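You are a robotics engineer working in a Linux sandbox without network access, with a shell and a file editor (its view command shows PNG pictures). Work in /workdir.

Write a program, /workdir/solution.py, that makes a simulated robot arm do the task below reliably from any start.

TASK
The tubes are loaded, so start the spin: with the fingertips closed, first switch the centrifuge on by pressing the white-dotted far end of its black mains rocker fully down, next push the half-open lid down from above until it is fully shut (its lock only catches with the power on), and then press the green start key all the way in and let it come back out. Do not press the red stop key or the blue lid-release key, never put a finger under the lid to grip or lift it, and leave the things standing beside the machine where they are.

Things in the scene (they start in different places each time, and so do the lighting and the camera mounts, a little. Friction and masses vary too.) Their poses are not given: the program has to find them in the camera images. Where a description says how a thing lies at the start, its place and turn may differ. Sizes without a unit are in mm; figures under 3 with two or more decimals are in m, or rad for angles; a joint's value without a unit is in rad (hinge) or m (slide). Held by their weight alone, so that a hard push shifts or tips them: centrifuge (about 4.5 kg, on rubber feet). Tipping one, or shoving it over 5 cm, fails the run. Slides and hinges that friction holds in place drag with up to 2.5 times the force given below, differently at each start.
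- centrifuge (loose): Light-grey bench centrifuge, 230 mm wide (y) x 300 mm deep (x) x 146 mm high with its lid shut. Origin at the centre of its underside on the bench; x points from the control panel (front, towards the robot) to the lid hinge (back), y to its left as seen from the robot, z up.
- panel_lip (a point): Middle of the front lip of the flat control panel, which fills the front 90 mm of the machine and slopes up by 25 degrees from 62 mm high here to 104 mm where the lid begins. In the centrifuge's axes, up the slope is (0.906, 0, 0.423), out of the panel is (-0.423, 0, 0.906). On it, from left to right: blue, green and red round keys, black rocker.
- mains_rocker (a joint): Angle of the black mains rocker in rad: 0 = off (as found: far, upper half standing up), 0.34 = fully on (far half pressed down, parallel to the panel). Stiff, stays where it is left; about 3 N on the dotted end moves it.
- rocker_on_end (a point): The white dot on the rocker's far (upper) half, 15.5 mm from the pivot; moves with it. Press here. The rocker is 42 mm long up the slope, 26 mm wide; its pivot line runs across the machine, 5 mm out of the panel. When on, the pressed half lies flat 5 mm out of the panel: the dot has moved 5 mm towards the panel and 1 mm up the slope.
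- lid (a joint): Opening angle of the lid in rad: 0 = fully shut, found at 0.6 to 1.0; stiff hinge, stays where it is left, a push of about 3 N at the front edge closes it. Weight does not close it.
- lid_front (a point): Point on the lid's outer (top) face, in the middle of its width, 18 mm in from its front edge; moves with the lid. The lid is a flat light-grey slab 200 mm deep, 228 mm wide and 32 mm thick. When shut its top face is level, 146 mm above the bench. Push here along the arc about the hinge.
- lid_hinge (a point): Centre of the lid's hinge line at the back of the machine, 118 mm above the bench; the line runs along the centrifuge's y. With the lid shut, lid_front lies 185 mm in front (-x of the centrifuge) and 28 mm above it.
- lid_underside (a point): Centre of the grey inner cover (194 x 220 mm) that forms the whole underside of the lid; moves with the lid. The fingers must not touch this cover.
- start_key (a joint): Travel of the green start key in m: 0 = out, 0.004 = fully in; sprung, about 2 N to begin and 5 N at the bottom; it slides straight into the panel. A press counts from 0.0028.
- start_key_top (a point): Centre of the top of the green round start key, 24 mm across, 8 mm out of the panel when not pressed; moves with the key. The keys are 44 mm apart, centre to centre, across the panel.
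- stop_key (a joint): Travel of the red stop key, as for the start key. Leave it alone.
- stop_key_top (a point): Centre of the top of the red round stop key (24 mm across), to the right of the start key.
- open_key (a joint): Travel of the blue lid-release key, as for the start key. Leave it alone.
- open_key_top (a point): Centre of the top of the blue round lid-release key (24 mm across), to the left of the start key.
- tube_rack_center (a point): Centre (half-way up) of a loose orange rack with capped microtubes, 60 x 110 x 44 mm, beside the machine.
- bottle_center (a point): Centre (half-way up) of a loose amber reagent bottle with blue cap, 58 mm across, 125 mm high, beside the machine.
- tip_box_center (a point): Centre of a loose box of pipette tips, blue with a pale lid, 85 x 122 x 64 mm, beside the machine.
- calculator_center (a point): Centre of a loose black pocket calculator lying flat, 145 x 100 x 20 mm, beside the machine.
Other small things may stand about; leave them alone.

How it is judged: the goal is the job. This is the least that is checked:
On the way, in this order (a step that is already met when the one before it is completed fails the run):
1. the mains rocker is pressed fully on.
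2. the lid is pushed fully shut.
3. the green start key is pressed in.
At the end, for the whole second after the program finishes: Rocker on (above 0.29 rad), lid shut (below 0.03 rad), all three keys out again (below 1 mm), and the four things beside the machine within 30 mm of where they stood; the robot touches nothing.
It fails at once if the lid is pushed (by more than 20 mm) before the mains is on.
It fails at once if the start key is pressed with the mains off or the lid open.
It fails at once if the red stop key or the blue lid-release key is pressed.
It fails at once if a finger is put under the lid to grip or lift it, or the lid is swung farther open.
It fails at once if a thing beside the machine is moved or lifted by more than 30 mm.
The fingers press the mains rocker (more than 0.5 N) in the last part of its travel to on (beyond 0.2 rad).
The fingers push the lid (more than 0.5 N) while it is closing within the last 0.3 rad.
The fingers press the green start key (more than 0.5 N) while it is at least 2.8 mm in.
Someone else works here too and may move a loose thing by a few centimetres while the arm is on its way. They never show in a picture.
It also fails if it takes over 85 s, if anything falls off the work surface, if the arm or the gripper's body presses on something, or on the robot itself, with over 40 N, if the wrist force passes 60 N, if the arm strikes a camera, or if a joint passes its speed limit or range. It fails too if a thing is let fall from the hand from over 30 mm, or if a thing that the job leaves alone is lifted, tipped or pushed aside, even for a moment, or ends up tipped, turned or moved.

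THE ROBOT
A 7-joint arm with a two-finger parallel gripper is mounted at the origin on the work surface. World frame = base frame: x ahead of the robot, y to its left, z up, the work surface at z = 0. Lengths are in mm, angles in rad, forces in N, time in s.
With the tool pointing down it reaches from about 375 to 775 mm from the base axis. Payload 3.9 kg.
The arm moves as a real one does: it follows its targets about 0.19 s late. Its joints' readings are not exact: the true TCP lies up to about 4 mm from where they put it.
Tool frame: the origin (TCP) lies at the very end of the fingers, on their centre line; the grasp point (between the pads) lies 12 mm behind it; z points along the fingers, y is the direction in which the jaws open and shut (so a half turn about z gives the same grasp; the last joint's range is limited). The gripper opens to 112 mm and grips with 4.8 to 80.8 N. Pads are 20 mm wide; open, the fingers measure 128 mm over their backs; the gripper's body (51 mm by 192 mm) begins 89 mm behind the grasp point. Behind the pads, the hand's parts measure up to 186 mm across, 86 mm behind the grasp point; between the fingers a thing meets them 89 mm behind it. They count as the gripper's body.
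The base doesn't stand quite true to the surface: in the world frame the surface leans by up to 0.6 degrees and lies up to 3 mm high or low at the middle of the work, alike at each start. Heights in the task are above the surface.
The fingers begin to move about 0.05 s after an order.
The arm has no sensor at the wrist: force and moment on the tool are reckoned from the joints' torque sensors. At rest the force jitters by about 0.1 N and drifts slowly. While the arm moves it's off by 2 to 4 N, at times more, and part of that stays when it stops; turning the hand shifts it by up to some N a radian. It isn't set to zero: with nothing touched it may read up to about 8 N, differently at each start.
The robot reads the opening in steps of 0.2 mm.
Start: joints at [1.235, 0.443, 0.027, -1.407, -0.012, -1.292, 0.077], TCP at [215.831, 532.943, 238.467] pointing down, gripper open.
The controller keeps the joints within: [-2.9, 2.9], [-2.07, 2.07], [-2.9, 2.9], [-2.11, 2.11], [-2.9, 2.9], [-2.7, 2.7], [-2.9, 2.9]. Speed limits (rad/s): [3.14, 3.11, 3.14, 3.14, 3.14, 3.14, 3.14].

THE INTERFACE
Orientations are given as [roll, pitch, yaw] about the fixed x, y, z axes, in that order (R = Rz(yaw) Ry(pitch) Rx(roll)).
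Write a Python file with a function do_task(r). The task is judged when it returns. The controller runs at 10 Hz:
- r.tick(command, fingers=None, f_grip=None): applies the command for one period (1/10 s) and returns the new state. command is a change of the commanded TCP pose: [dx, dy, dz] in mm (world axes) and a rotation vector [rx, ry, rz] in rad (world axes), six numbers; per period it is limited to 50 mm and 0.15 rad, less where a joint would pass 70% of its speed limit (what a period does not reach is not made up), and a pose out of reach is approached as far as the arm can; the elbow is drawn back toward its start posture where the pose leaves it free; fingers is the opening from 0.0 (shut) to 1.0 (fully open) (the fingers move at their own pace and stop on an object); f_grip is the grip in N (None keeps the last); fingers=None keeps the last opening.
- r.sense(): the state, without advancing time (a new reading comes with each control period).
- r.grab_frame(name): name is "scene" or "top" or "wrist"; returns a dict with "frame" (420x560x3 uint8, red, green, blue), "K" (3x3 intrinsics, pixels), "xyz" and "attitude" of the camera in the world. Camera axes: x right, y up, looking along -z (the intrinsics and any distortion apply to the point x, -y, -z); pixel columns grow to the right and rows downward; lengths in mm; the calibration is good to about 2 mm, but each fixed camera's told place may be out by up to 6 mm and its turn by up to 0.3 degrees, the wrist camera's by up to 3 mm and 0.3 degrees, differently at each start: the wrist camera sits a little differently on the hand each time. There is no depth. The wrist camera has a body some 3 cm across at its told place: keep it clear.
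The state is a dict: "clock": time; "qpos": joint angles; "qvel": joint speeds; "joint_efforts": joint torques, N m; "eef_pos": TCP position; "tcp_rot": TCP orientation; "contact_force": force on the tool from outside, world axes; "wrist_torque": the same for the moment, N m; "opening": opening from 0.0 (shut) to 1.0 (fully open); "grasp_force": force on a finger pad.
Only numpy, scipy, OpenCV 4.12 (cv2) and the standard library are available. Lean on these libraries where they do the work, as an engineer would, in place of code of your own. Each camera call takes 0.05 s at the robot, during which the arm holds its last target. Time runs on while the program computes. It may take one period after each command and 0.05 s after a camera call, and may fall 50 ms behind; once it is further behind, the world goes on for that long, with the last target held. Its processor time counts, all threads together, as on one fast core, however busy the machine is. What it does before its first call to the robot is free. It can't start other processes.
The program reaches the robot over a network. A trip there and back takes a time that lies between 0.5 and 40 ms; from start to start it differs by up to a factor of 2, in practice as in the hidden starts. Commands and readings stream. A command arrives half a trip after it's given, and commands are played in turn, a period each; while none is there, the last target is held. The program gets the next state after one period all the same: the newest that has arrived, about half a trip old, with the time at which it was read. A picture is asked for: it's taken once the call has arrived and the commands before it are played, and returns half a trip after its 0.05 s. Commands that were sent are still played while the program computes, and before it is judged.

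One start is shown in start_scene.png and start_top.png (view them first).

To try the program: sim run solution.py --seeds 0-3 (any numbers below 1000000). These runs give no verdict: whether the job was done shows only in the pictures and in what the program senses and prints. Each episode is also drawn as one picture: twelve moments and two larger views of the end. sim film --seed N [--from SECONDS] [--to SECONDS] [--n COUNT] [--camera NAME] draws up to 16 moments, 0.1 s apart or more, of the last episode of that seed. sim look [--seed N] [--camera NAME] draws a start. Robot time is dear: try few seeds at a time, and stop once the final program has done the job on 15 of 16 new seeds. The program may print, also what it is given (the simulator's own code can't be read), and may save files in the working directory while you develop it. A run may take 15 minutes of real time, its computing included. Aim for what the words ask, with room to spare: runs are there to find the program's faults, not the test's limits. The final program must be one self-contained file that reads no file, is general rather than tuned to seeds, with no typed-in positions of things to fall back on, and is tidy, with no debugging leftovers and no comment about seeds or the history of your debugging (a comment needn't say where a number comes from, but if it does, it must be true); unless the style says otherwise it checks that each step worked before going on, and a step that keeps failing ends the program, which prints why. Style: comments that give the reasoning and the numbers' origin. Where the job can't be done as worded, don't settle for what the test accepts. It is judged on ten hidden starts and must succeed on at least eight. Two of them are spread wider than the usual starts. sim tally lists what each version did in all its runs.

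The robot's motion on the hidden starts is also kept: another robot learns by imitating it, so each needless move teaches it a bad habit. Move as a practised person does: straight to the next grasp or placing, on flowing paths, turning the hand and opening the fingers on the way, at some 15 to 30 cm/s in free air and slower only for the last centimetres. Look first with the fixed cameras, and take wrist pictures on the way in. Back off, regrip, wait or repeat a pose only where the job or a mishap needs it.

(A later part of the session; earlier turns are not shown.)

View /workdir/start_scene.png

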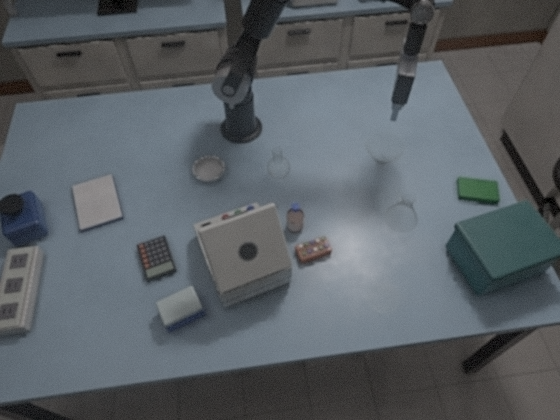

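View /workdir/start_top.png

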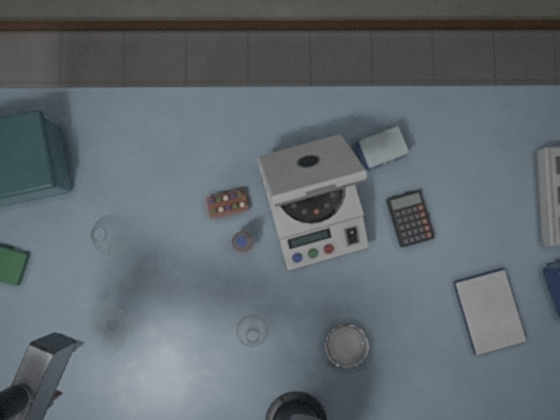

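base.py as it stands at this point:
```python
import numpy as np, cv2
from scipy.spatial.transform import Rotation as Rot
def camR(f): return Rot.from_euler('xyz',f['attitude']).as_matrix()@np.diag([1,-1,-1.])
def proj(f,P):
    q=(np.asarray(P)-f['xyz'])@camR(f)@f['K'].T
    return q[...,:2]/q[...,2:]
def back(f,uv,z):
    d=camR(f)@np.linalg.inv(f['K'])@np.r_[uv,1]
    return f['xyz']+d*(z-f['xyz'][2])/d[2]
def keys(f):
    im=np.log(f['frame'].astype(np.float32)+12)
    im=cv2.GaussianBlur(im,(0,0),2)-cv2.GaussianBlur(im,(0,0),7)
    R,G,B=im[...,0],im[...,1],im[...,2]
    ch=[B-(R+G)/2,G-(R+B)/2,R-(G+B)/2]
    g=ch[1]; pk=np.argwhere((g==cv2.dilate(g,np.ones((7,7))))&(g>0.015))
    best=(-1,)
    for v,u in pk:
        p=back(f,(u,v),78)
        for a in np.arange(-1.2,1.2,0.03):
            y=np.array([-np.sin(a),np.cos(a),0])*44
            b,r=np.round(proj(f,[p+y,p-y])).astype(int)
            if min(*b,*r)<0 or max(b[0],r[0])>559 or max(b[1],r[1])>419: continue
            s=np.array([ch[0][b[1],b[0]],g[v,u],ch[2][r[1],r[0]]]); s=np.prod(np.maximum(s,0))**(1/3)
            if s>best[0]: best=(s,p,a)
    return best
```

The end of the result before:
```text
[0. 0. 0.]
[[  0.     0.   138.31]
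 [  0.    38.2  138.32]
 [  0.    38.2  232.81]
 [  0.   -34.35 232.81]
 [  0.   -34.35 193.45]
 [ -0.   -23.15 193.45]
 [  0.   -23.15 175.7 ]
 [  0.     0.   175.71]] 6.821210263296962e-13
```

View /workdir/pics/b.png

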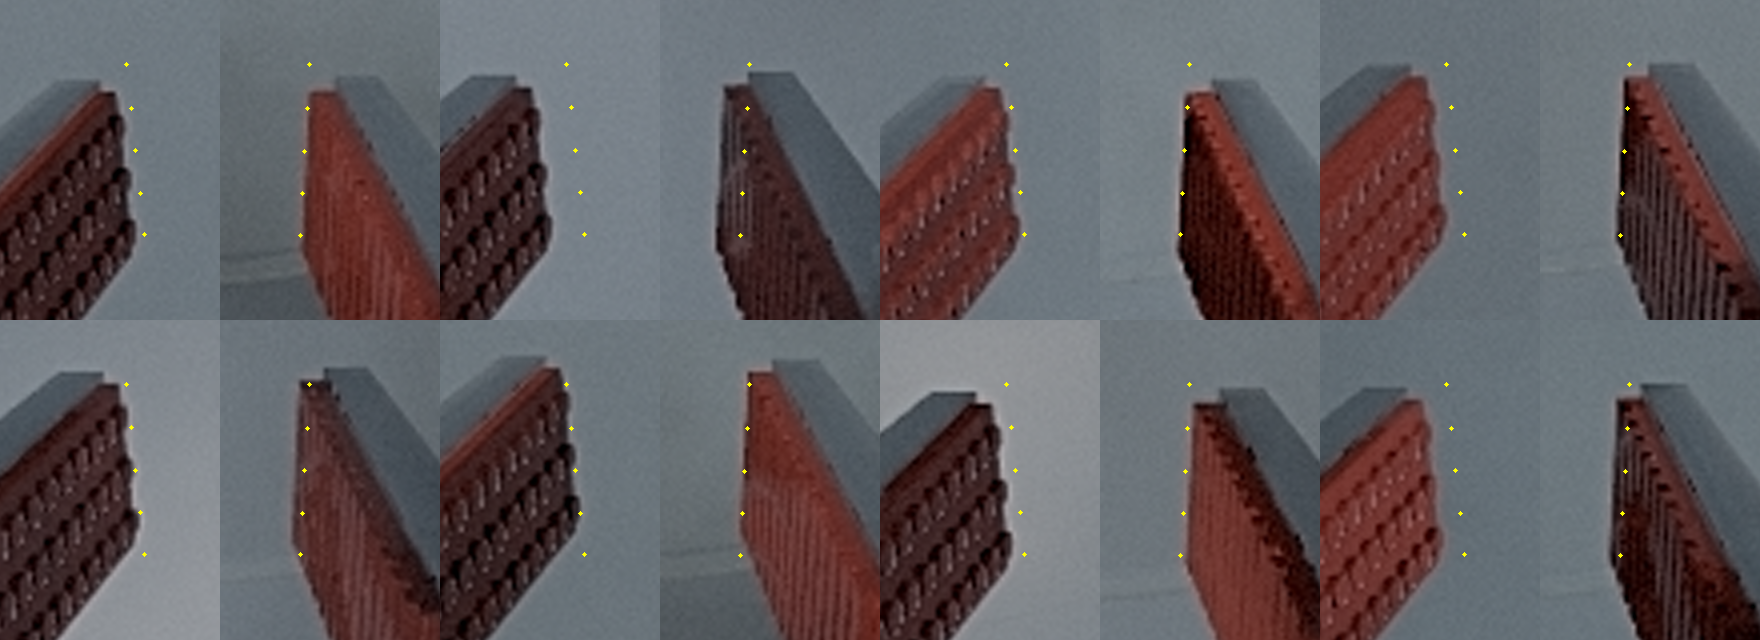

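```bash
cd /workdir; cat > geo.py <<'E'
import pickle,cv2,numpy as np
from base import *
from scipy.optimize import least_squares
np.set_printoptions(precision=2,suppress=True,linewidth=200)
top,sc,top2,log,pics=pickle.load(open('data/ex1_489.pkl','rb'))
F=[p[0] for p in pics]
# rough pixel guesses: blue, green, red, dot, lip-left, lip-right
G={2:[(224,184),(280,185),(338,188),(440,164),(186,207),(464,222)],
3:[(164,197),(221,195),(278,194),(373,162),(134,226),(408,217)],
4:[(148,208),(204,205),(260,203),(352,168),(118,236),(391,220)],
5:[(93,229),(159,225),(227,221),(334,182),(62,260),(386,241)],
6:[(176,255),(247,250),(319,246),(440,201),(137,289),(480,269)],
7:[(146,246),(193,235),(246,221),(318,164),(139,274),(415,210)],
8:[(152,235),(196,245),(242,256),(318,246),(118,253),(337,302)]}
def cen(f,uv,k):
    im=np.log(cv2.GaussianBlur(f['frame'].astype(np.float32),(0,0),.8)+12);u,v=uv
    if k<3:
        c=2-k;ch=im[...,c]-np.delete(im,c,2).max(2);r=26
    else: ch=im.mean(2);r=8
    w=ch[v-r:v+r+1,u-r:u+r+1];hi=np.median(w[r-1:r+2,r-1:r+2]);lo=np.percentile(w,20)
    n,l,st,ce=cv2.connectedComponentsWithStats((w>(hi+lo)/2).astype(np.uint8));return ce[l[r,r]]+(u-r,v-r)
def corner(f,uv):
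    g=cv2.cvtColor(f['frame'],cv2.COLOR_RGB2GRAY);return cv2.cornerSubPix(g,np.float32([[uv]]),(5,5),(-1,-1),(3,30,.01))[0,0]
X=[]
for k in range(6):
    ob={i:(cen(F[i],g[k],k) if k<4 else np.array(g[k],float)) for i,g in G.items()}
    r=least_squares(lambda p:np.concatenate([proj(F[i],p)-o for i,o in ob.items()]),[450,50,80.],loss='soft_l1');print(k,r.x,r.fun);X.append(r.x)
X=np.array(X);y=X[0]-X[2];a=np.arctan2(-y[0],y[1]);y=X[4]-X[5];print(a,np.arctan2(-y[0],y[1]),np.linalg.norm(y))
lip=(X[4]+X[5])/2;Rz=Rot.from_euler('z',a);L=Rz.inv().apply(X-lip)
print(L+[-150,0,62]);print(L@np.array([[.906,0,.423],[0,1,0],[-.423,0,.906]]).T)
O=lip-Rz.apply([-150,0,62]);print(O)
def lid(p,th,hx): return O+Rz.apply(np.array([hx,0,118])+Rot.from_euler('y',th).apply(p))
ob=[((-203,114,28),(108,218)),((-203,-114,28),(498,206))]
print('window',Rz.inv().apply(least_squares(lambda p:np.r_[proj(F[9],p)-(291,98),(proj(top,p)-(251.5,163))*3,(proj(sc,p)-(1415-1120,1499-1260))*3],[650,100,200.]).x-O))
cv2.imwrite('pics/a.png',np.hstack([cv2.resize(F[i]['frame'][...,::-1],None,fx=1.8,fy=1.8,interpolation=cv2.INTER_CUBIC) for i in (8,9)]))
im=[]
for f,b in ((F[9],(0,0,560,420,2)),(F[8],(0,0,560,420,2)),(top,(170,110,187,140,6)),(sc,(200,170,187,140,6))):
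    x,y,w,h,z=b;I=cv2.resize(f['frame'][y:y+h,x:x+w,::-1],None,fx=z,fy=z,interpolation=cv2.INTER_CUBIC)[:840,:1120].copy()
    for P in [(-203,114,28),(-203,-114,28),(-203,114,-4),(-203,-114,-4),(-3,114,28),(-3,-114,28),(-103,0,28)]:
        cv2.circle(I,tuple(((proj(f,lid(P,.9,143))-(x,y)+.5)*z).astype(int)),3,(0,255,255),-1)
    im.append(I)
cv2.imwrite('pics/a.png',np.vstack([np.hstack(im[:2]),np.hstack(im[2:])]))
E
python3 geo.py
```

View /workdir/pics/a.png

```text
0 [434.49 132.78  84.17] [ 0.42  0.43  0.52 -0.13  0.34 -0.35 -0.14 -0.32 -0.37  0.87  0.13  0.07 -0.84 -1.51]
1 [446.03  90.39  83.6 ] [ 0.43  0.35  0.33 -0.18  0.34 -0.37 -0.18 -0.31 -0.3   1.4   0.15  0.02 -0.65 -1.49]
2 [457.27  48.19  82.19] [ 0.04  0.61  0.22 -0.07  0.14 -0.22 -0.35 -0.21 -0.56  1.08  0.22 -0.04  1.02 -6.7 ]
3 [501.61 -11.35 101.14] [ 0.5   0.4   0.48 -0.03  0.29 -0.16 -0.33 -0.38 -0.31  1.12  0.04 -0.17 -0.63 -0.98]
4 [402.64 156.28  68.71] [ 1.01  1.31  0.21 -0.68  0.   -0.66  0.01 -0.7  -0.25  0.76  0.37  1.07 -1.39 -2.4 ]
5 [462.09 -61.7   65.83] [-1.34 -0.08  1.35 -0.33  1.8  -0.28 -0.61  0.08  0.12  0.68  0.14  0.26 -0.5  -1.61]
0.26298447958995474 0.26625958145208406 225.95810081780422
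[[-125.72   81.99   78.9 ]
 [-125.6    38.06   78.32]
 [-125.72   -5.61   76.92]
 [ -98.37  -74.63   95.87]
 [-150.37  112.97   63.44]
 [-149.63 -112.97   60.56]]
[[  29.15   81.99    5.04]
 [  29.01   38.06    4.47]
 [  28.31   -5.61    3.24]
 [  61.1   -74.63    8.85]
 [   0.27  112.97    1.46]
 [  -0.27 -112.97   -1.46]]
[577.2   86.29   5.27]
window [105.12  -4.87 225.25]
```

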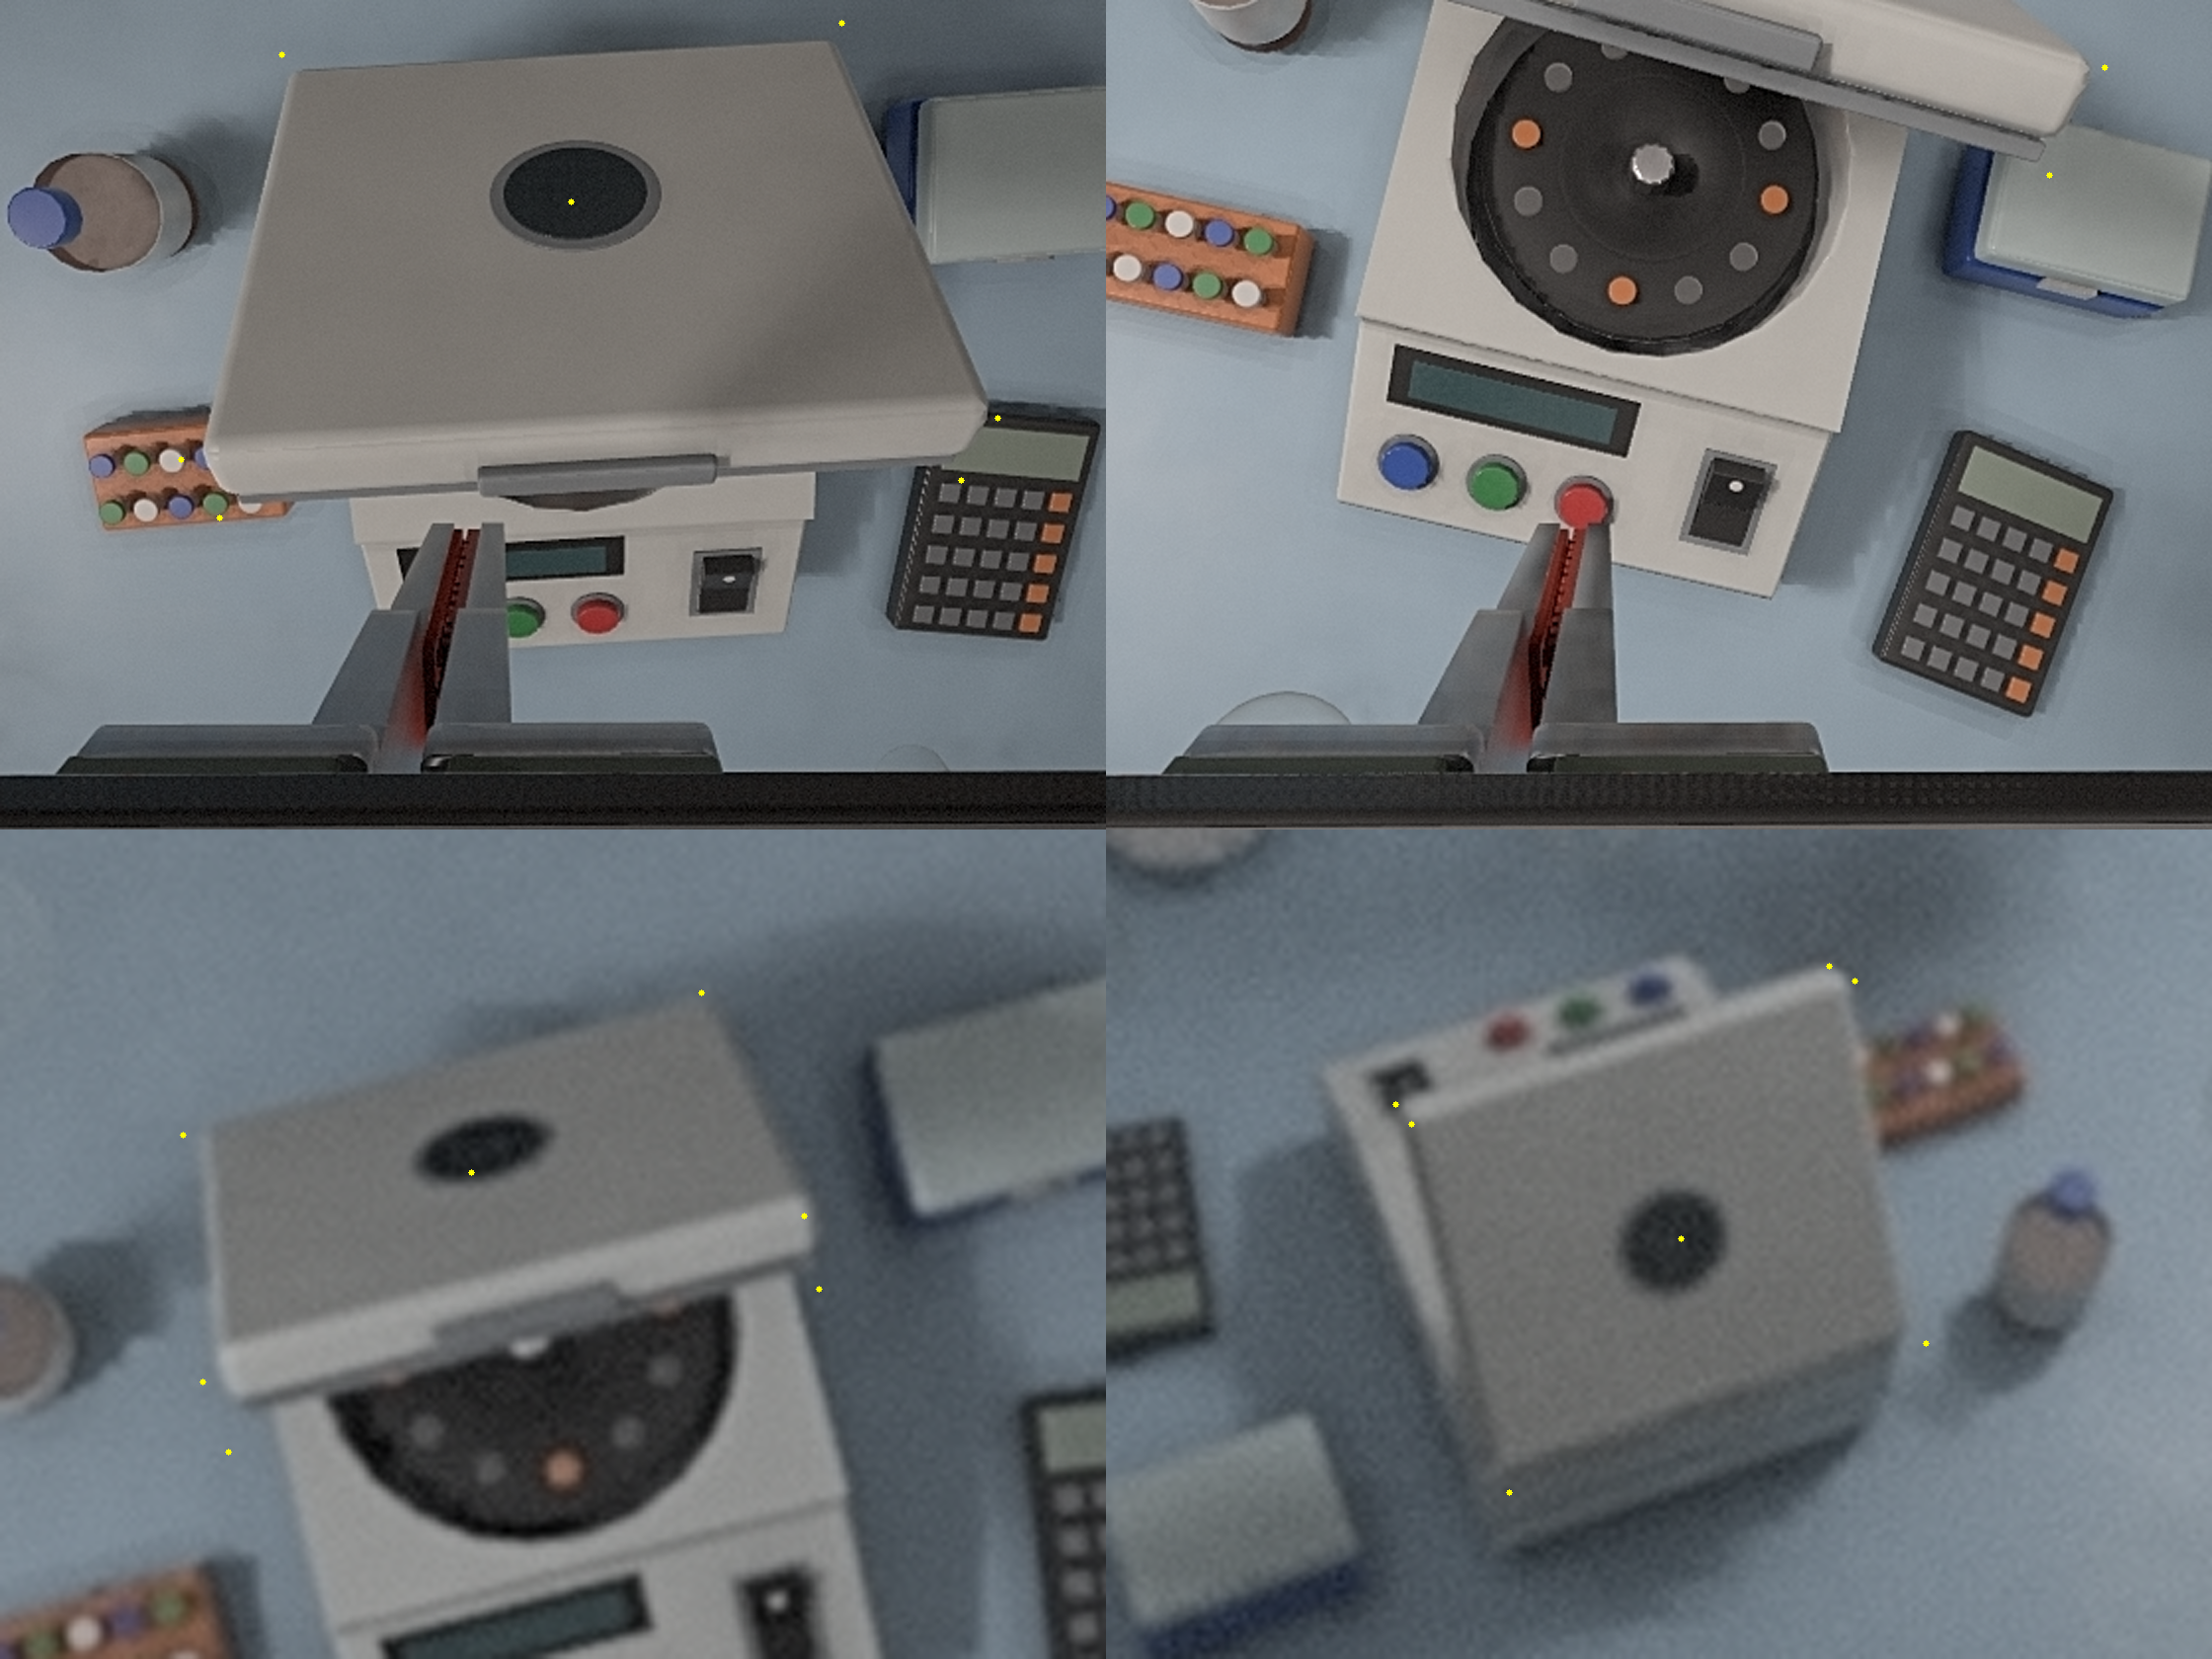

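```bash
cd /workdir; cat > pad.py <<'E'
import pickle,cv2,numpy as np
from base import *
np.set_printoptions(precision=2,suppress=True,linewidth=200)
o=[]
for i in range(8):
    d=pickle.load(open(f'data/s{i}.pkl','rb'));f=d['wrist'];s=d['s'];T=Rot.from_euler('xyz',s['tcp_rot'])
    im=np.log(cv2.GaussianBlur(f['frame'].astype(np.float32),(0,0),.8)+12); red=im[...,0]-im[...,1:].max(2)
    row=[]
    for side in (-1,1):
        u,v=np.round(proj(f,s['eef_pos']+T.apply([9,56*side,0]))).astype(int)
        w=red[v-16:v+34,u-24:u+25]; lo,hi=np.percentile(w,[10,90]); m=w>(lo+hi)/2
        n,l,st,_=cv2.connectedComponentsWithStats(m.astype(np.uint8));m=l==1+st[1:,4].argmax()
        top=np.flatnonzero(m.sum(1)>=3)[0]
        cols=[np.flatnonzero(r)[0 if side>0 else -1] for r in m[top+3:top+18]]
        uv=np.array([np.mean(cols)-.5*side+u-24,top-.5+v-16])
        dd=T.inv().apply(camR(f)@np.linalg.inv(f['K'])@np.r_[uv,1]);c=T.inv().apply(f['xyz']-s['eef_pos'])
        row+=list((c-dd*c[2]/dd[2])[:2])+[lo,hi]
    o.append(row)
o=np.array(o);print(o,o.mean(0),o.std(0))
E
python3 pad.py
```

```text
[[  6.85 -57.26  -0.14   0.48   6.89  55.99  -0.12   0.61]
 [  6.84 -59.69  -0.13   0.37   7.33  53.79  -0.18   0.24]
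 [  7.28 -56.49  -0.14   0.59   6.85  55.95  -0.12   0.73]
 [  8.22 -57.78  -0.14   0.65   8.71  55.48  -0.12   0.56]
 [  9.6  -56.52  -0.1    0.42  10.08  54.84  -0.15   0.43]
 [ 11.91 -56.36  -0.13   0.48  11.47  55.66  -0.11   0.63]
 [  7.76 -57.62  -0.06   0.48   7.79  56.38  -0.11   0.64]
 [  8.24 -58.16  -0.15   0.64   8.28  55.17  -0.15   0.47]] [  8.34 -57.48  -0.12   0.51   8.42  55.41  -0.13   0.54] [1.59 1.04 0.03 0.1  1.52 0.76 0.02 0.14]
```

```bash
cd /workdir; cat > solution.py <<'E'
"""Start a bench centrifuge: mains rocker on, lid shut, green key pressed.

The top camera gives the machine's pose and the lid's angle. Wrist pictures taken
on the way to each control refine that pose and notice if the machine was moved.
Every push ends on the control's hard stop, and counts only if the stop is felt
at the depth where it belongs. Units: mm, rad, N, s.
"""
from dataclasses import dataclass, replace
from itertools import combinations

import cv2
import numpy as np
from scipy.interpolate import BSpline
from scipy.optimize import least_squares
from scipy.spatial.transform import Rotation as Rot

cv2.setNumThreads(1)  # all threads' time is charged, so more of them gain nothing

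# ---- The centrifuge in its own axes: from the task's text unless marked "measured",
# ---- which means triangulated from wrist pictures.
LIP = np.array([-150.0, 0.0, 62.0])
SLOPE = np.array([0.906, 0.0, 0.423])
NORMAL = np.array([-0.423, 0.0, 0.906])
UP = np.array([0.0, 0.0, 1.0])
KEY_ROW = 29.0                                      # up the slope (measured)
KEY_Y = {"blue": 82.0, "green": 38.0, "red": -6.0}  # measured
KEY_RADIUS, KEY_HEIGHT, KEY_TRAVEL = 12.0, 8.0, 4.0
KEY_BLOB_HEIGHT = 4.5     # centre of a key's outline, top and side wall (measured)
ROCKER_PIVOT = (46.5, -75.0, 5.0)   # up the slope, across (both measured), out
ROCKER_ARM, ROCKER_ON = 15.5, 0.34
DOT_RADIUS = 3.2                    # measured
HINGE = np.array([143.0, 0.0, 118.0])   # the lid begins at x = -60, 203 in front of it
LID_FRONT, LID_EDGE, LID_TOP = 185.0, 203.0, 28.0   # from the hinge, lid shut
WINDOW, WINDOW_RADIUS = 100.0, 24.0     # dark round window in the lid (measured)

# ---- The robot.
DT = 0.1
TIP_HALF = 10.0           # the closed fingertips are 20 mm long along tool x
PAD_CORNER = (8.5, 56.5)  # open pads' corners nearest the wrist camera (measured)
# Arm sizes fitted to joint and TCP readings. Shoulder and wrist are 436 mm apart with
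# the elbow at 2.09 rad, just short of its limit; 445 leaves some room.
SHOULDER = np.array([0.0, 0.0, 276.6])
WRIST_TO_TCP, MIN_WRIST_DISTANCE = 351.4, 445.0
# Leaning the hand towards the robot keeps the wrist camera away from the open lid.
# At half the panel's slope only the fingertips' far edge touches, so their near edge
# stays 4.5 mm higher and clears the rocker's other half as that comes up.
LEAN = 0.21

# ---- Motion and touch.
FREE_SPEED, LID_SPEED, TOUCH_SPEED = 280.0, 150.0, 10.0
ACCELERATION = 500.0
GAP = 5.0             # the guarded push starts this far off: more than the pose error
OVERTRAVEL = 9.0      # commanded past the expected stop before a push is given up
STOP_FORCE = 14.0     # drag of up to 2.5 x 3 N, plus up to 4 N of reading error
BUMP_FORCE = 25.0     # more than drag and reading drift can explain on a path
DEPTH_TOLERANCE = 3.0
MOVED = 6.0           # a jump of the target beyond this is not measuring noise
ATTEMPTS = 3


class StepFailed(Exception):
    """An attempt did not work; the message says why."""


def on_panel(up_slope, across, out):
    return LIP + up_slope * SLOPE + [0.0, across, 0.0] + out * NORMAL


def rocker_dot(angle):
    raised = ROCKER_ON - angle
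    return on_panel(*ROCKER_PIVOT) + ROCKER_ARM * (np.cos(raised) * SLOPE + np.sin(raised) * NORMAL)


def on_lid(angle, forward, across=0.0):
    """Point(s) of the lid's top face, `forward` of the hinge, with the lid open by `angle`."""
    flat = np.stack(np.broadcast_arrays(-forward, across, LID_TOP), axis=-1)
    return HINGE + Rot.from_euler("y", angle).apply(flat)


@dataclass(frozen=True)
class Machine:
    """What is known of the centrifuge: its pose in the world and its rocker's angle."""
    origin: np.ndarray
    yaw: float
    rocker: float = 0.0

    @property
    def turn(self):
        return Rot.from_euler("z", self.yaw)

    def to_world(self, points):
        return self.origin + self.turn.apply(points)

    def to_local(self, points):
        return self.turn.inv().apply(points - self.origin)

    def mark(self, name):
        """Where a visual landmark (a key's colour, or "dot") lies in the machine's axes."""
        if name == "dot":
            return rocker_dot(self.rocker)
        return on_panel(KEY_ROW, KEY_Y[name], KEY_BLOB_HEIGHT)


# ------------------------------------------------------------------ vision

class View:
    """One picture and its pinhole geometry."""

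    def __init__(self, shot, shift=(0.0, 0.0, 0.0)):
        self.K = shot["K"]
        self.R = Rot.from_euler("xyz", shot["attitude"]).as_matrix() @ np.diag([1.0, -1.0, -1.0])
        self.xyz = shot["xyz"] + self.R @ shift
        # In log brightness, contrasts and colours hardly depend on the lighting.
        self.log = cv2.log(cv2.GaussianBlur(shot["frame"].astype(np.float32), (0, 0), 0.8) + 12.0)
        self.usable = np.ones(self.log.shape[:2], np.uint8)

    def project(self, points):
        q = (np.asarray(points) - self.xyz) @ self.R @ self.K.T
        return q[..., :2] / q[..., 2:]

    def at_height(self, pixel, z):
        ray = self.R @ np.linalg.solve(self.K, [*pixel, 1.0])
        return self.xyz + ray * (z - self.xyz[2]) / ray[2]

    def scale(self, point):
        """Pixels per mm at a world point."""
        return self.K[0, 0] / ((point - self.xyz) @ self.R[:, 2])

    def channel(self, name):
        """How far one colour outweighs both others; plain brightness for the dot."""
        red, green, blue = cv2.split(self.log)
        if name == "dot":
            return green
        own, *others = {"red": (red, green, blue), "green": (green, red, blue),
                        "blue": (blue, red, green)}[name]
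        return own - np.maximum(*others)


def find_spots(view, name, height):
    """Pixel centres of whole, round spots with the colour and size of a landmark."""
    size = DOT_RADIUS if name == "dot" else KEY_RADIUS
    radius = size * view.scale(view.at_height(view.K[:2, 2], height))
    image = view.channel(name)
    # Band-pass at the spot's size, on a copy shrunk to a spot radius of 3 pixels.
    shrink = min(1.0, 3.0 / radius)
    small = cv2.resize(image, None, fx=shrink, fy=shrink, interpolation=cv2.INTER_AREA)
    sigma = 0.5 * radius * shrink
    response = cv2.GaussianBlur(small, (0, 0), sigma) - cv2.GaussianBlur(small, (0, 0), 3 * sigma)
    rows, cols = np.nonzero((response == cv2.dilate(response, np.ones((5, 5)))) & (response > 0.02))
    spots = []
    for i in np.argsort(-response[rows, cols])[:12]:
        u, v = int((cols[i] + 0.5) / shrink), int((rows[i] + 0.5) / shrink)
        reach = int(1.8 * radius) + 2
        u0, v0 = max(u - reach, 0), max(v - reach, 0)
        box = np.s_[v0:v + reach + 1, u0:u + reach + 1]
        # The outline is cut half-way between the spot and its surroundings.
        level = (image[v, u] + np.percentile(image[box], 35)) / 2
        labels = cv2.connectedComponents((image[box] > level).astype(np.uint8))[1]
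        blob = labels == labels[v - v0, u - u0]
        cut_off = blob[[0, -1]].any() or blob[:, [0, -1]].any() or not view.usable[box][blob].all()
        if not cut_off and 0.35 < blob.sum() / (np.pi * radius ** 2) < 1.6:
            spots.append(np.argwhere(blob).mean(axis=0)[::-1] + (u0, v0))
    return spots


def match_marks(view, names, guess, near):
    """The largest set of spots laid out like the panel's landmarks, and a rough pose.

    Every pair of spots at the right distance proposes a pose. With `near`, poses farther
    from the guess than a push of a few centimetres explains are left out.
    """
    marks = {name: guess.mark(name) for name in names}
    spots = {}
    for name, mark in marks.items():
        z = guess.origin[2] + mark[2]
        spots[name] = [(pixel, view.at_height(pixel, z)[:2]) for pixel in find_spots(view, name, z)]
    best, best_rank = ({}, guess), (0, 0.0)
    for a, b in combinations(names, 2):
        span = complex(*(marks[b] - marks[a])[:2])
        for _, at_a in spots[a]:
            for _, at_b in spots[b]:
                seen = complex(*(at_b - at_a))
                if abs(abs(seen) - abs(span)) > 5.0:
                    continue
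                pose = replace(guess, yaw=np.angle(seen / span))
                pose = replace(pose, origin=pose.origin + np.r_[at_a - pose.to_world(marks[a])[:2], 0.0])
                jump = np.linalg.norm(pose.to_world(LIP) - guess.to_world(LIP))
                if near and (jump > 90.0 or abs(pose.yaw - guess.yaw) > 0.35):
                    continue
                found, misfit = {}, abs(abs(seen) - abs(span))
                for name, mark in marks.items():
                    where = pose.to_world(mark)[:2]
                    errors = [np.linalg.norm(at - where) for _, at in spots[name]]
                    if errors and min(errors) < 7.0:
                        found[name] = spots[name][int(np.argmin(errors))][0]
                        misfit += min(errors)
                rank = (len(found), -misfit - (0.1 * jump if near else 0.0))
                if rank > best_rank:
                    best, best_rank = (found, pose), rank
    return best


def fit_machine(view, found, rough, height_sigma):
    """Refine a pose on the landmarks' pixels. All four also fix the rocker's angle."""
    rocker_sigma = 0.3 if len(found) == 4 else 1e-3
    pixels = np.array(list(found.values()))

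    def residuals(p):
        pose = Machine(p[:3], p[3], p[4])
        errors = view.project(pose.to_world([pose.mark(name) for name in found])) - pixels
        return np.r_[errors.ravel() / 0.5,  # centres are good to half a pixel
                     (p[2] - rough.origin[2]) / height_sigma, (p[4] - rough.rocker) / rocker_sigma]

    p = least_squares(residuals, np.r_[rough.origin, rough.yaw, rough.rocker], method="lm", xtol=1e-5).x
    return Machine(p[:3], p[3], p[4])


def find_lid_angle(view, machine):
    """The angle that puts the lid's window on a dark disc with a light rim all round."""
    turn = np.linspace(0.0, 2 * np.pi, 24, endpoint=False)
    radii = WINDOW_RADIUS * np.array([[0.4], [0.8], [1.35], [1.7]])
    angles = np.arange(0.4, 1.2, 0.01)
    grey = view.channel("dot")
    contrast = []
    for angle in angles:
        rings = on_lid(angle, (WINDOW + radii * np.cos(turn)).ravel(), (radii * np.sin(turn)).ravel())
        pixels = view.project(machine.to_world(rings)).astype(np.float32)
        disc, rim = cv2.remap(grey, pixels[None], None, cv2.INTER_LINEAR).reshape(2, -1)
        contrast.append(rim.mean() - rim.std() - disc.mean())
    if max(contrast) < 0.1:
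        raise StepFailed("the top camera does not show the half-open lid")
    return angles[int(np.argmax(contrast))]


def wrist_camera_shift(view, tcp, tool):
    """True minus told place of the wrist camera, in its own axes, from the open pads.

    With it, targets are measured relative to the fingers themselves.
    """
    red = view.channel("red")
    corners = tcp + tool.apply([[PAD_CORNER[0], side * PAD_CORNER[1], 0.0] for side in (-1, 1)])
    seen = []
    for (u, v), inner in zip(view.project(corners).astype(int), (-1, 0)):
        patch = red[v - 16:v + 34, u - 24:u + 25]  # 16 px is 7 mm: twice the told error
        mask = (patch > np.percentile(patch, [10, 90]).mean()).astype(np.uint8)
        _, labels, stats, _ = cv2.connectedComponentsWithStats(mask)
        pad = labels == 1 + np.argmax(stats[1:, cv2.CC_STAT_AREA])
        top = np.argmax(pad.sum(axis=1) >= 3)
        edge = [np.flatnonzero(row)[inner] for row in pad[top + 3:top + 18] if row.any()]
        if not edge:
            return np.zeros(3)
        seen.append([u - 24 + np.mean(edge) - inner - 0.5, v - 16 + top - 0.5])

    def residuals(shift):
        return np.r_[(view.project(corners - view.R @ shift) - seen).ravel(), shift / 3.0]

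    shift = least_squares(residuals, np.zeros(3)).x
    return shift if np.linalg.norm(shift) < 7.0 else np.zeros(3)


# ------------------------------------------------------------------ routes

def hand_rotation(machine, target):
    """Fingers square to the machine, leaning as near to LEAN as the elbow allows at `target`."""
    for lean in np.arange(LEAN, -0.3, -0.01):
        tool = machine.turn * Rot.from_euler("xy", [np.pi, -lean])
        wrist = machine.to_world(target) - tool.apply([TIP_HALF, 0.0, WRIST_TO_TCP])
        if np.linalg.norm(wrist - SHOULDER) > MIN_WRIST_DISTANCE:
            break
    return tool


@dataclass
class Route:
    """A way to one control, in the machine's axes, for the fingertip edge that touches it."""
    points: list          # control points of a B-spline; it ends on the last
    edge: float           # tool x of the touching edge
    looks: tuple = ()     # path lengths, back from the end, at which to take wrist pictures
    push: np.ndarray = None   # direction of the guarded push that follows
    stop: np.ndarray = None   # where that push should meet the hard stop
    slow_length: float = 0.0  # this much of the end is taken at LID_SPEED
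    lean_at: np.ndarray = None  # place whose reach decides the lean, if not the end


def panel_route(lead_in, top, stop, looks):
    """Come down onto a control along the panel's normal, which keeps it in the camera's view."""
    points = [*lead_in, top + 70 * NORMAL, top + 35 * NORMAL, top + GAP * NORMAL]
    push = (stop - points[-1]) / np.linalg.norm(stop - points[-1])
    return Route(points, TIP_HALF, looks, push, stop, lean_at=stop)


def lid_route(lead_in, angle):
    """Up in front of the lid's edge, over it, and down along the arc about the hinge."""
    edge = on_lid(angle, LID_EDGE)
    last = GAP / LID_FRONT
    # The arc is joined 0.1 rad (18 mm) early: three times the error of the measured angle.
    arc = [on_lid(a, LID_FRONT) for a in np.linspace(angle + 0.1, last, 14)]
    points = [*lead_in, edge + [-75.0, -15.0, -10.0], edge + [-40.0, 0.0, 40.0],
              arc[0] + [5.0, 0.0, 35.0], *arc]
    route = Route(points, -TIP_HALF, push=-UP, stop=on_lid(0.0, LID_FRONT))
    route.slow_length = (angle + 0.1) * LID_FRONT + 50.0
    return route


def spline(points):
    degree = min(3, len(points) - 1)
    knots = np.r_[[0.0] * degree, np.linspace(0.0, 1.0, len(points) - degree + 1), [1.0] * degree]
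    return BSpline(knots, np.array(points), degree)


def timetable(curve, slow_length, end_speed):
    """Spline parameter and remaining path length for every control period."""
    u = np.linspace(0.0, 1.0, 500)
    steps = np.linalg.norm(np.diff(curve(u), axis=0), axis=1) + 1e-6
    left = np.r_[np.cumsum(steps[::-1])[::-1], 0.0]
    tangent = np.gradient(curve(u), -left, axis=0)
    bend = np.linalg.norm(np.gradient(tangent, -left, axis=0), axis=1) + 1e-9
    speed = np.minimum(np.where(left < slow_length, LID_SPEED, FREE_SPEED), np.sqrt(ACCELERATION / bend))
    # The arm trails by 0.19 s; fading the speed out over the last centimetres lets it catch up.
    speed = np.minimum(speed, end_speed + 15.0 + 4.0 * left)
    speed[0] = 0.0
    for i in range(len(steps)):
        speed[i + 1] = min(speed[i + 1], np.sqrt(speed[i] ** 2 + 2 * ACCELERATION * steps[i]))
    for i in reversed(range(len(steps))):
        speed[i] = min(speed[i], np.sqrt(speed[i + 1] ** 2 + 2 * ACCELERATION * steps[i]))
    time = np.r_[0.0, np.cumsum(2 * steps / (speed[1:] + speed[:-1]))]
    ticks = np.linspace(0.0, time[-1], int(np.ceil(time[-1] / DT)) + 1)[1:]
    return np.interp(ticks, time, u), np.interp(ticks, time, left)


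# ------------------------------------------------------------------ the job

class Job:
    def __init__(self, robot):
        self.robot = robot
        self.state = robot.sense()
        self.position = np.array(self.state["eef_pos"])   # the commanded pose
        self.tool = Rot.from_euler("xyz", self.state["tcp_rot"])
        self.machine = None
        self.lid_angle = None
        self.rocker_seen = None   # the rocker's angle as last measured
        self.camera_shift = np.zeros(3)
        self.fingers_in_view = None

    # -- seeing

    def survey(self):
        """Find the machine and the lid from above, and calibrate the wrist camera."""
        view = View(self.robot.grab_frame("top"))
        found, rough = match_marks(view, list(KEY_Y), Machine(np.zeros(3), 0.0), near=False)
        if len(found) < 3:
            raise StepFailed("the top camera does not show the three keys")
        self.machine = fit_machine(view, found, rough, height_sigma=0.1)
        self.lid_angle = find_lid_angle(view, self.machine)

        shot = self.robot.grab_frame("wrist")
        self.camera_shift = wrist_camera_shift(View(shot), self.position, self.tool)
        # The closed fingers always cover the same pixels; their red pads are not a key.
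        hull = [[x, y * half, z] for x in (-12, 12) for y in (-1, 1) for half, z in ((10, 0), (28, -100))]
        outline = View(shot, self.camera_shift).project(self.position + self.tool.apply(hull))
        self.fingers_in_view = cv2.convexHull(outline.astype(np.int32))

    def look(self):
        """Update the machine's pose from a wrist picture; False if the panel is not in it."""
        view = View(self.robot.grab_frame("wrist"), self.camera_shift)
        cv2.fillConvexPoly(view.usable, self.fingers_in_view, 0)
        found, rough = match_marks(view, [*KEY_Y, "dot"], self.machine, near=True)
        if len(found) < 2:
            return False
        self.machine = fit_machine(view, found, rough, height_sigma=3.0 if len(found) > 2 else 1.0)
        if len(found) == 4:
            self.rocker_seen = self.machine.rocker
        self.machine = replace(self.machine, rocker=rough.rocker)
        return True

    # -- moving

    def command(self, position, tool):
        turn = (tool * self.tool.inv()).as_rotvec()
        self.state = self.robot.tick(np.r_[position - self.position, turn], fingers=0.0, f_grip=20.0)
        self.position, self.tool = position, tool

    def edge_position(self, edge):
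        """Measured place of a fingertip edge, in the machine's axes."""
        tool = Rot.from_euler("xyz", self.state["tcp_rot"])
        return self.machine.to_local(self.state["eef_pos"] + tool.apply([edge, 0.0, 0.0]))

    def travel(self, route, check=None):
        """Follow a route in one flowing move, steering it by the pictures taken on the way.

        `check` is called after the last picture, and may call the move off by raising.
        """
        start, start_tool = self.position, self.tool
        lean_at = route.points[-1] if route.lean_at is None else route.lean_at

        def plan():
            tool = hand_rotation(self.machine, lean_at)
            points = self.machine.to_world(route.points) - tool.apply([route.edge, 0.0, 0.0])
            return spline([start, *points]), (tool * start_tool.inv()).as_rotvec()

        curve, turn = plan()
        u, left = timetable(curve, route.slow_length, 0.0 if route.push is None else TOUCH_SPEED)
        # The hand has finished turning by four fifths of the time.
        turned = np.minimum(np.arange(1, len(u) + 1) / (0.8 * len(u)), 1.0)
        turned = turned ** 2 * (3 - 2 * turned)
        looks = list(route.looks)
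        offset, twist = np.zeros(3), np.zeros(3)   # what is still owed to a new plan
        free_force = None
        for k in range(len(u)):
            fade = max(0.6, 1.0 - 12.0 / (np.linalg.norm(offset) + 1e-6))   # at most 12 mm a period
            offset, twist = offset * fade, twist * 0.7
            self.command(curve(u[k]) + offset, Rot.from_rotvec(turn * turned[k] + twist) * start_tool)
            if k == min(5, len(u) - 1):   # by now the last push has let go
                free_force = self.state["contact_force"]
            if free_force is not None and np.linalg.norm(self.state["contact_force"] - free_force) > BUMP_FORCE:
                raise StepFailed("the hand met something on its way")
            if looks and left[k] <= looks[0]:
                looks = [length for length in looks if length < left[k]]
                seen = self.look()
                curve, turn = plan()
                offset = self.position - curve(u[k])
                twist = (self.tool * start_tool.inv()).as_rotvec() - turn * turned[k]
                if not looks:
                    if not seen:
                        raise StepFailed("the wrist camera does not show the panel")
                    if np.linalg.norm(offset) > max(MOVED, 0.2 * (left[k] - route.slow_length)):
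                        raise StepFailed("the machine was moved at the last moment")
                    if check:
                        check()

    def push(self, route):
        """Push on from the end of a route until the hard stop is felt where it belongs."""
        direction = self.machine.turn.apply(route.push)
        length = np.linalg.norm(route.stop - route.points[-1]) + OVERTRAVEL
        free_force = self.state["contact_force"]
        for _ in range(int(length / (TOUCH_SPEED * DT))):
            self.command(self.position + direction * TOUCH_SPEED * DT, self.tool)
            if (free_force - self.state["contact_force"]) @ direction > STOP_FORCE:
                short = (route.stop - self.edge_position(route.edge)) @ route.push
                if abs(short) > DEPTH_TOLERANCE + 3:
                    raise StepFailed(f"the stop was felt {short:.1f} mm before its place")
                return
        raise StepFailed("no stop was felt")

    def lift_off(self, height=35.0):
        """First control point of a route: straight off the panel, or up and off the lid."""
        return self.edge_position(0.0) + height * NORMAL

    def regain_view(self):
        """After a mishap: go to where the whole panel shows, and find it again."""
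        here = self.lift_off()
        viewpoint = on_panel(KEY_ROW, -10.0, 0.0) + [-20.0, 0.0, 140.0]
        self.travel(Route([here, [viewpoint[0], here[1], max(here[2], viewpoint[2])], viewpoint], 0.0))
        if not self.look():
            raise StepFailed("the wrist camera does not show the panel")

    # -- the steps; `first` is false when the hand comes from regain_view()

    def switch_on(self, first):
        top = rocker_dot(0.0)
        # From the start pose, stay at its height, above the glassware, until over the panel.
        lead_in = [np.array([-135.0, 40.0, self.position[2]])] if first else []
        route = panel_route(lead_in, top, rocker_dot(ROCKER_ON), looks=(190.0, 95.0, 25.0))
        self.travel(route)
        self.rocker_seen = None
        self.push(route)
        self.machine = replace(self.machine, rocker=ROCKER_ON)

    def shut_lid(self, first):
        lead_in = [self.edge_position(-TIP_HALF) + 45.0 * NORMAL] if first else []
        route = lid_route(lead_in, self.lid_angle)
        route.looks = (route.slow_length + 130.0, route.slow_length + 70.0)
        self.travel(route, check=self.confirm_power)
        self.push(route)

    def confirm_power(self):
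        if self.rocker_seen is None:
            raise StepFailed("the rocker was not seen after the press")
        if self.rocker_seen < 0.22:
            raise StepFailed(f"the rocker stands at only {self.rocker_seen:.2f} rad")

    def press_start(self, first):
        top = on_panel(KEY_ROW, KEY_Y["green"], KEY_HEIGHT)
        here = self.edge_position(TIP_HALF)
        lead_in = [here + [-5.0, 0.0, 30.0], here + [-75.0, 20.0, 35.0]] if first else []
        route = panel_route(lead_in, top, top - KEY_TRAVEL * NORMAL, looks=(70.0, 25.0))
        self.travel(route)
        self.push(route)

    def withdraw(self):
        self.travel(Route([self.lift_off(30.0), self.lift_off(30.0) + 40.0 * UP], 0.0,
                          lean_at=on_panel(KEY_ROW, KEY_Y["green"], KEY_HEIGHT - KEY_TRAVEL)))

    def run(self):
        self.survey()
        for step in (self.switch_on, self.shut_lid, self.press_start):
            step(True)
        self.withdraw()


def do_task(r):
    try:
        Job(r).run()
    except StepFailed as reason:
        print("Stopped:", reason)
E
cat > dbg_tail.py <<'E'

# ---- debug wrapper
import pickle,time as _t
np.set_printoptions(precision=2,suppress=True,linewidth=200)
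_do=do_task
def do_task(r):
    L={'log':[],'pics':[],'ev':[]}
    class W:
        def sense(s): return r.sense()
        def grab_frame(s,n):
            f=r.grab_frame(n); L['pics'].append((n,f,r.sense())); return f
        def tick(s,c,**k):
            st=r.tick(c,**k); L['log'].append((np.array(c),st,ph[0])); return st
    ph=['']
    _look,_push,_mm,_sv,_tr=Job.look,Job.push,match_marks,Job.survey,Job.travel
    last=[None]
    def mm(*a,**k):
        o=_mm(*a,**k); last[0]=list(o[0]); return o
    globals()['match_marks']=mm
    def look(j):
        t=_t.process_time(); b=j.machine; o=_look(j); m=j.machine; L['ev'].append((len(L['pics'])-1,b,m,j.camera_shift))
        print('%.1f look'%j.state['clock'],''.join(n[0] for n in last[0]),'lip',m.to_world(LIP),'yaw %.3f'%m.yaw,'rk',j.rocker_seen and round(j.rocker_seen,2),'tip',j.edge_position(0),'%.0fms'%(1e3*(_t.process_time()-t))); return o
    def push(j,route):
        ph[0]='push'
        try: return _push(j,route)
        finally:
            ph[0]=''; print('%.1f PUSH err'%j.state['clock'],j.edge_position(route.edge)-route.stop,'short %.1f'%((route.stop-j.edge_position(route.edge))@route.push),'lean %.2f q4 %.2f'%(np.arccos(-j.tool.as_matrix()[2,2]),j.state['qpos'][3]))
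    def sv(j):
        _sv(j); print('survey',j.machine.to_world(LIP),'yaw %.3f lid %.2f'%(j.machine.yaw,j.lid_angle),'cam',j.camera_shift)
    Job.look,Job.push,Job.survey=look,push,sv
    try: _do(W())
    finally:
        L['ev']=[(i,(b.origin,b.yaw,b.rocker),(m.origin,m.yaw,m.rocker),c) for i,b,m,c in L['ev']]
        tag='%.2f'%L['pics'][0][1]['xyz'][0]; print('tag',tag)
        pickle.dump(L,open('/workdir/data/r_%s.pkl'%tag,'wb'))
E
cat > off.py <<'E'
import pickle,time
from solution import *
np.set_printoptions(precision=2,suppress=True,linewidth=200)
class R:
    def __init__(s,d): s.d=d
    def sense(s): return s.d['s']
    def grab_frame(s,n): return s.d[n]
for i in range(7,-1,-1):
    d=pickle.load(open(f'data/s{i}.pkl','rb'));j=Job(R(d));t=time.time();j.survey();t=time.time()-t
    a=j.machine,j.lid_angle; d['top']=d['top2'];j.survey()
    print(i,a[0].origin,j.machine.origin,round(a[0].yaw,3),round(j.machine.yaw,3),round(a[1],2),round(j.lid_angle,2),j.camera_shift,round(t,3))
top,sc,top2,log,pics=pickle.load(open('data/ex1_489.pkl','rb'))
for f,s,_ in pics:
    d['wrist']=f;j.rocker_seen=None;t=time.time();print(j.look(),j.machine.to_world(LIP),round(j.machine.yaw,3),j.rocker_seen,time.time()-t)
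E
python3 off.py
```

```text
7 [615.45  83.95   0.  ] [615.69  84.11   0.  ] 0.131 0.135 0.71 0.71 [ 1.43 -0.17  0.47] 0.04
6 [565.29 -53.86  -0.  ] [565.35 -53.76   0.  ] 0.186 0.188 0.99 0.99 [ 0.47 -0.52  1.42] 0.025
5 [592.02 -17.48  -0.  ] [592.12 -17.13  -0.  ] -0.141 -0.138 0.62 0.62 [ 0.52  2.9  -0.82] 0.025
4 [636.36  11.54   0.  ] [636.36  11.38   0.  ] 0.063 0.062 0.83 0.83 [ 1.07  1.02 -2.32] 0.026
3 [570.21 -53.23   0.  ] [570.17 -52.72   0.  ] 0.296 0.299 0.64 0.64 [1.08 0.01 0.39] 0.024
2 [601.44  -0.47   0.  ] [601.43  -0.51  -0.  ] -0.336 -0.335 0.84 0.84 [ 0.36 -1.46 -1.2 ] 0.022
1 [549.22 188.6   -0.  ] [549.23 188.53  -0.  ] 0.473 0.473 0.71 0.71 [ 2.83 -1.26  0.48] 0.023
0 [583.41  84.32   0.  ] [583.51  84.16   0.  ] 0.253 0.252 0.92 0.92 [ 0.59 -1.5   0.08] 0.023
True [435.34  47.39  62.64] 0.268 None 0.01398324966430664
True [434.68  47.69  64.17] 0.27 -0.008779932156466212 0.01134634017944336
True [434.09  47.58  65.24] 0.269 0.0008111486493316573 0.010998249053955078
True [433.75  47.48  66.02] 0.269 0.01599931202179139 0.01076650619506836
True [433.79  47.29  66.61] 0.27 0.012131044534373758 0.010714292526245117
True [433.98  46.95  66.74] 0.27 -0.0019281475232523295 0.010407447814941406
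True [434.59  47.08  66.01] 0.27 None 0.009972095489501953
True [434.47  46.18  67.65] 0.269 -0.014460144289696924 0.010382652282714844
True [433.42  46.28  66.4 ] 0.271 None 0.011072874069213867
True [434.03  46.17  66.47] 0.271 None 0.010691165924072266
```

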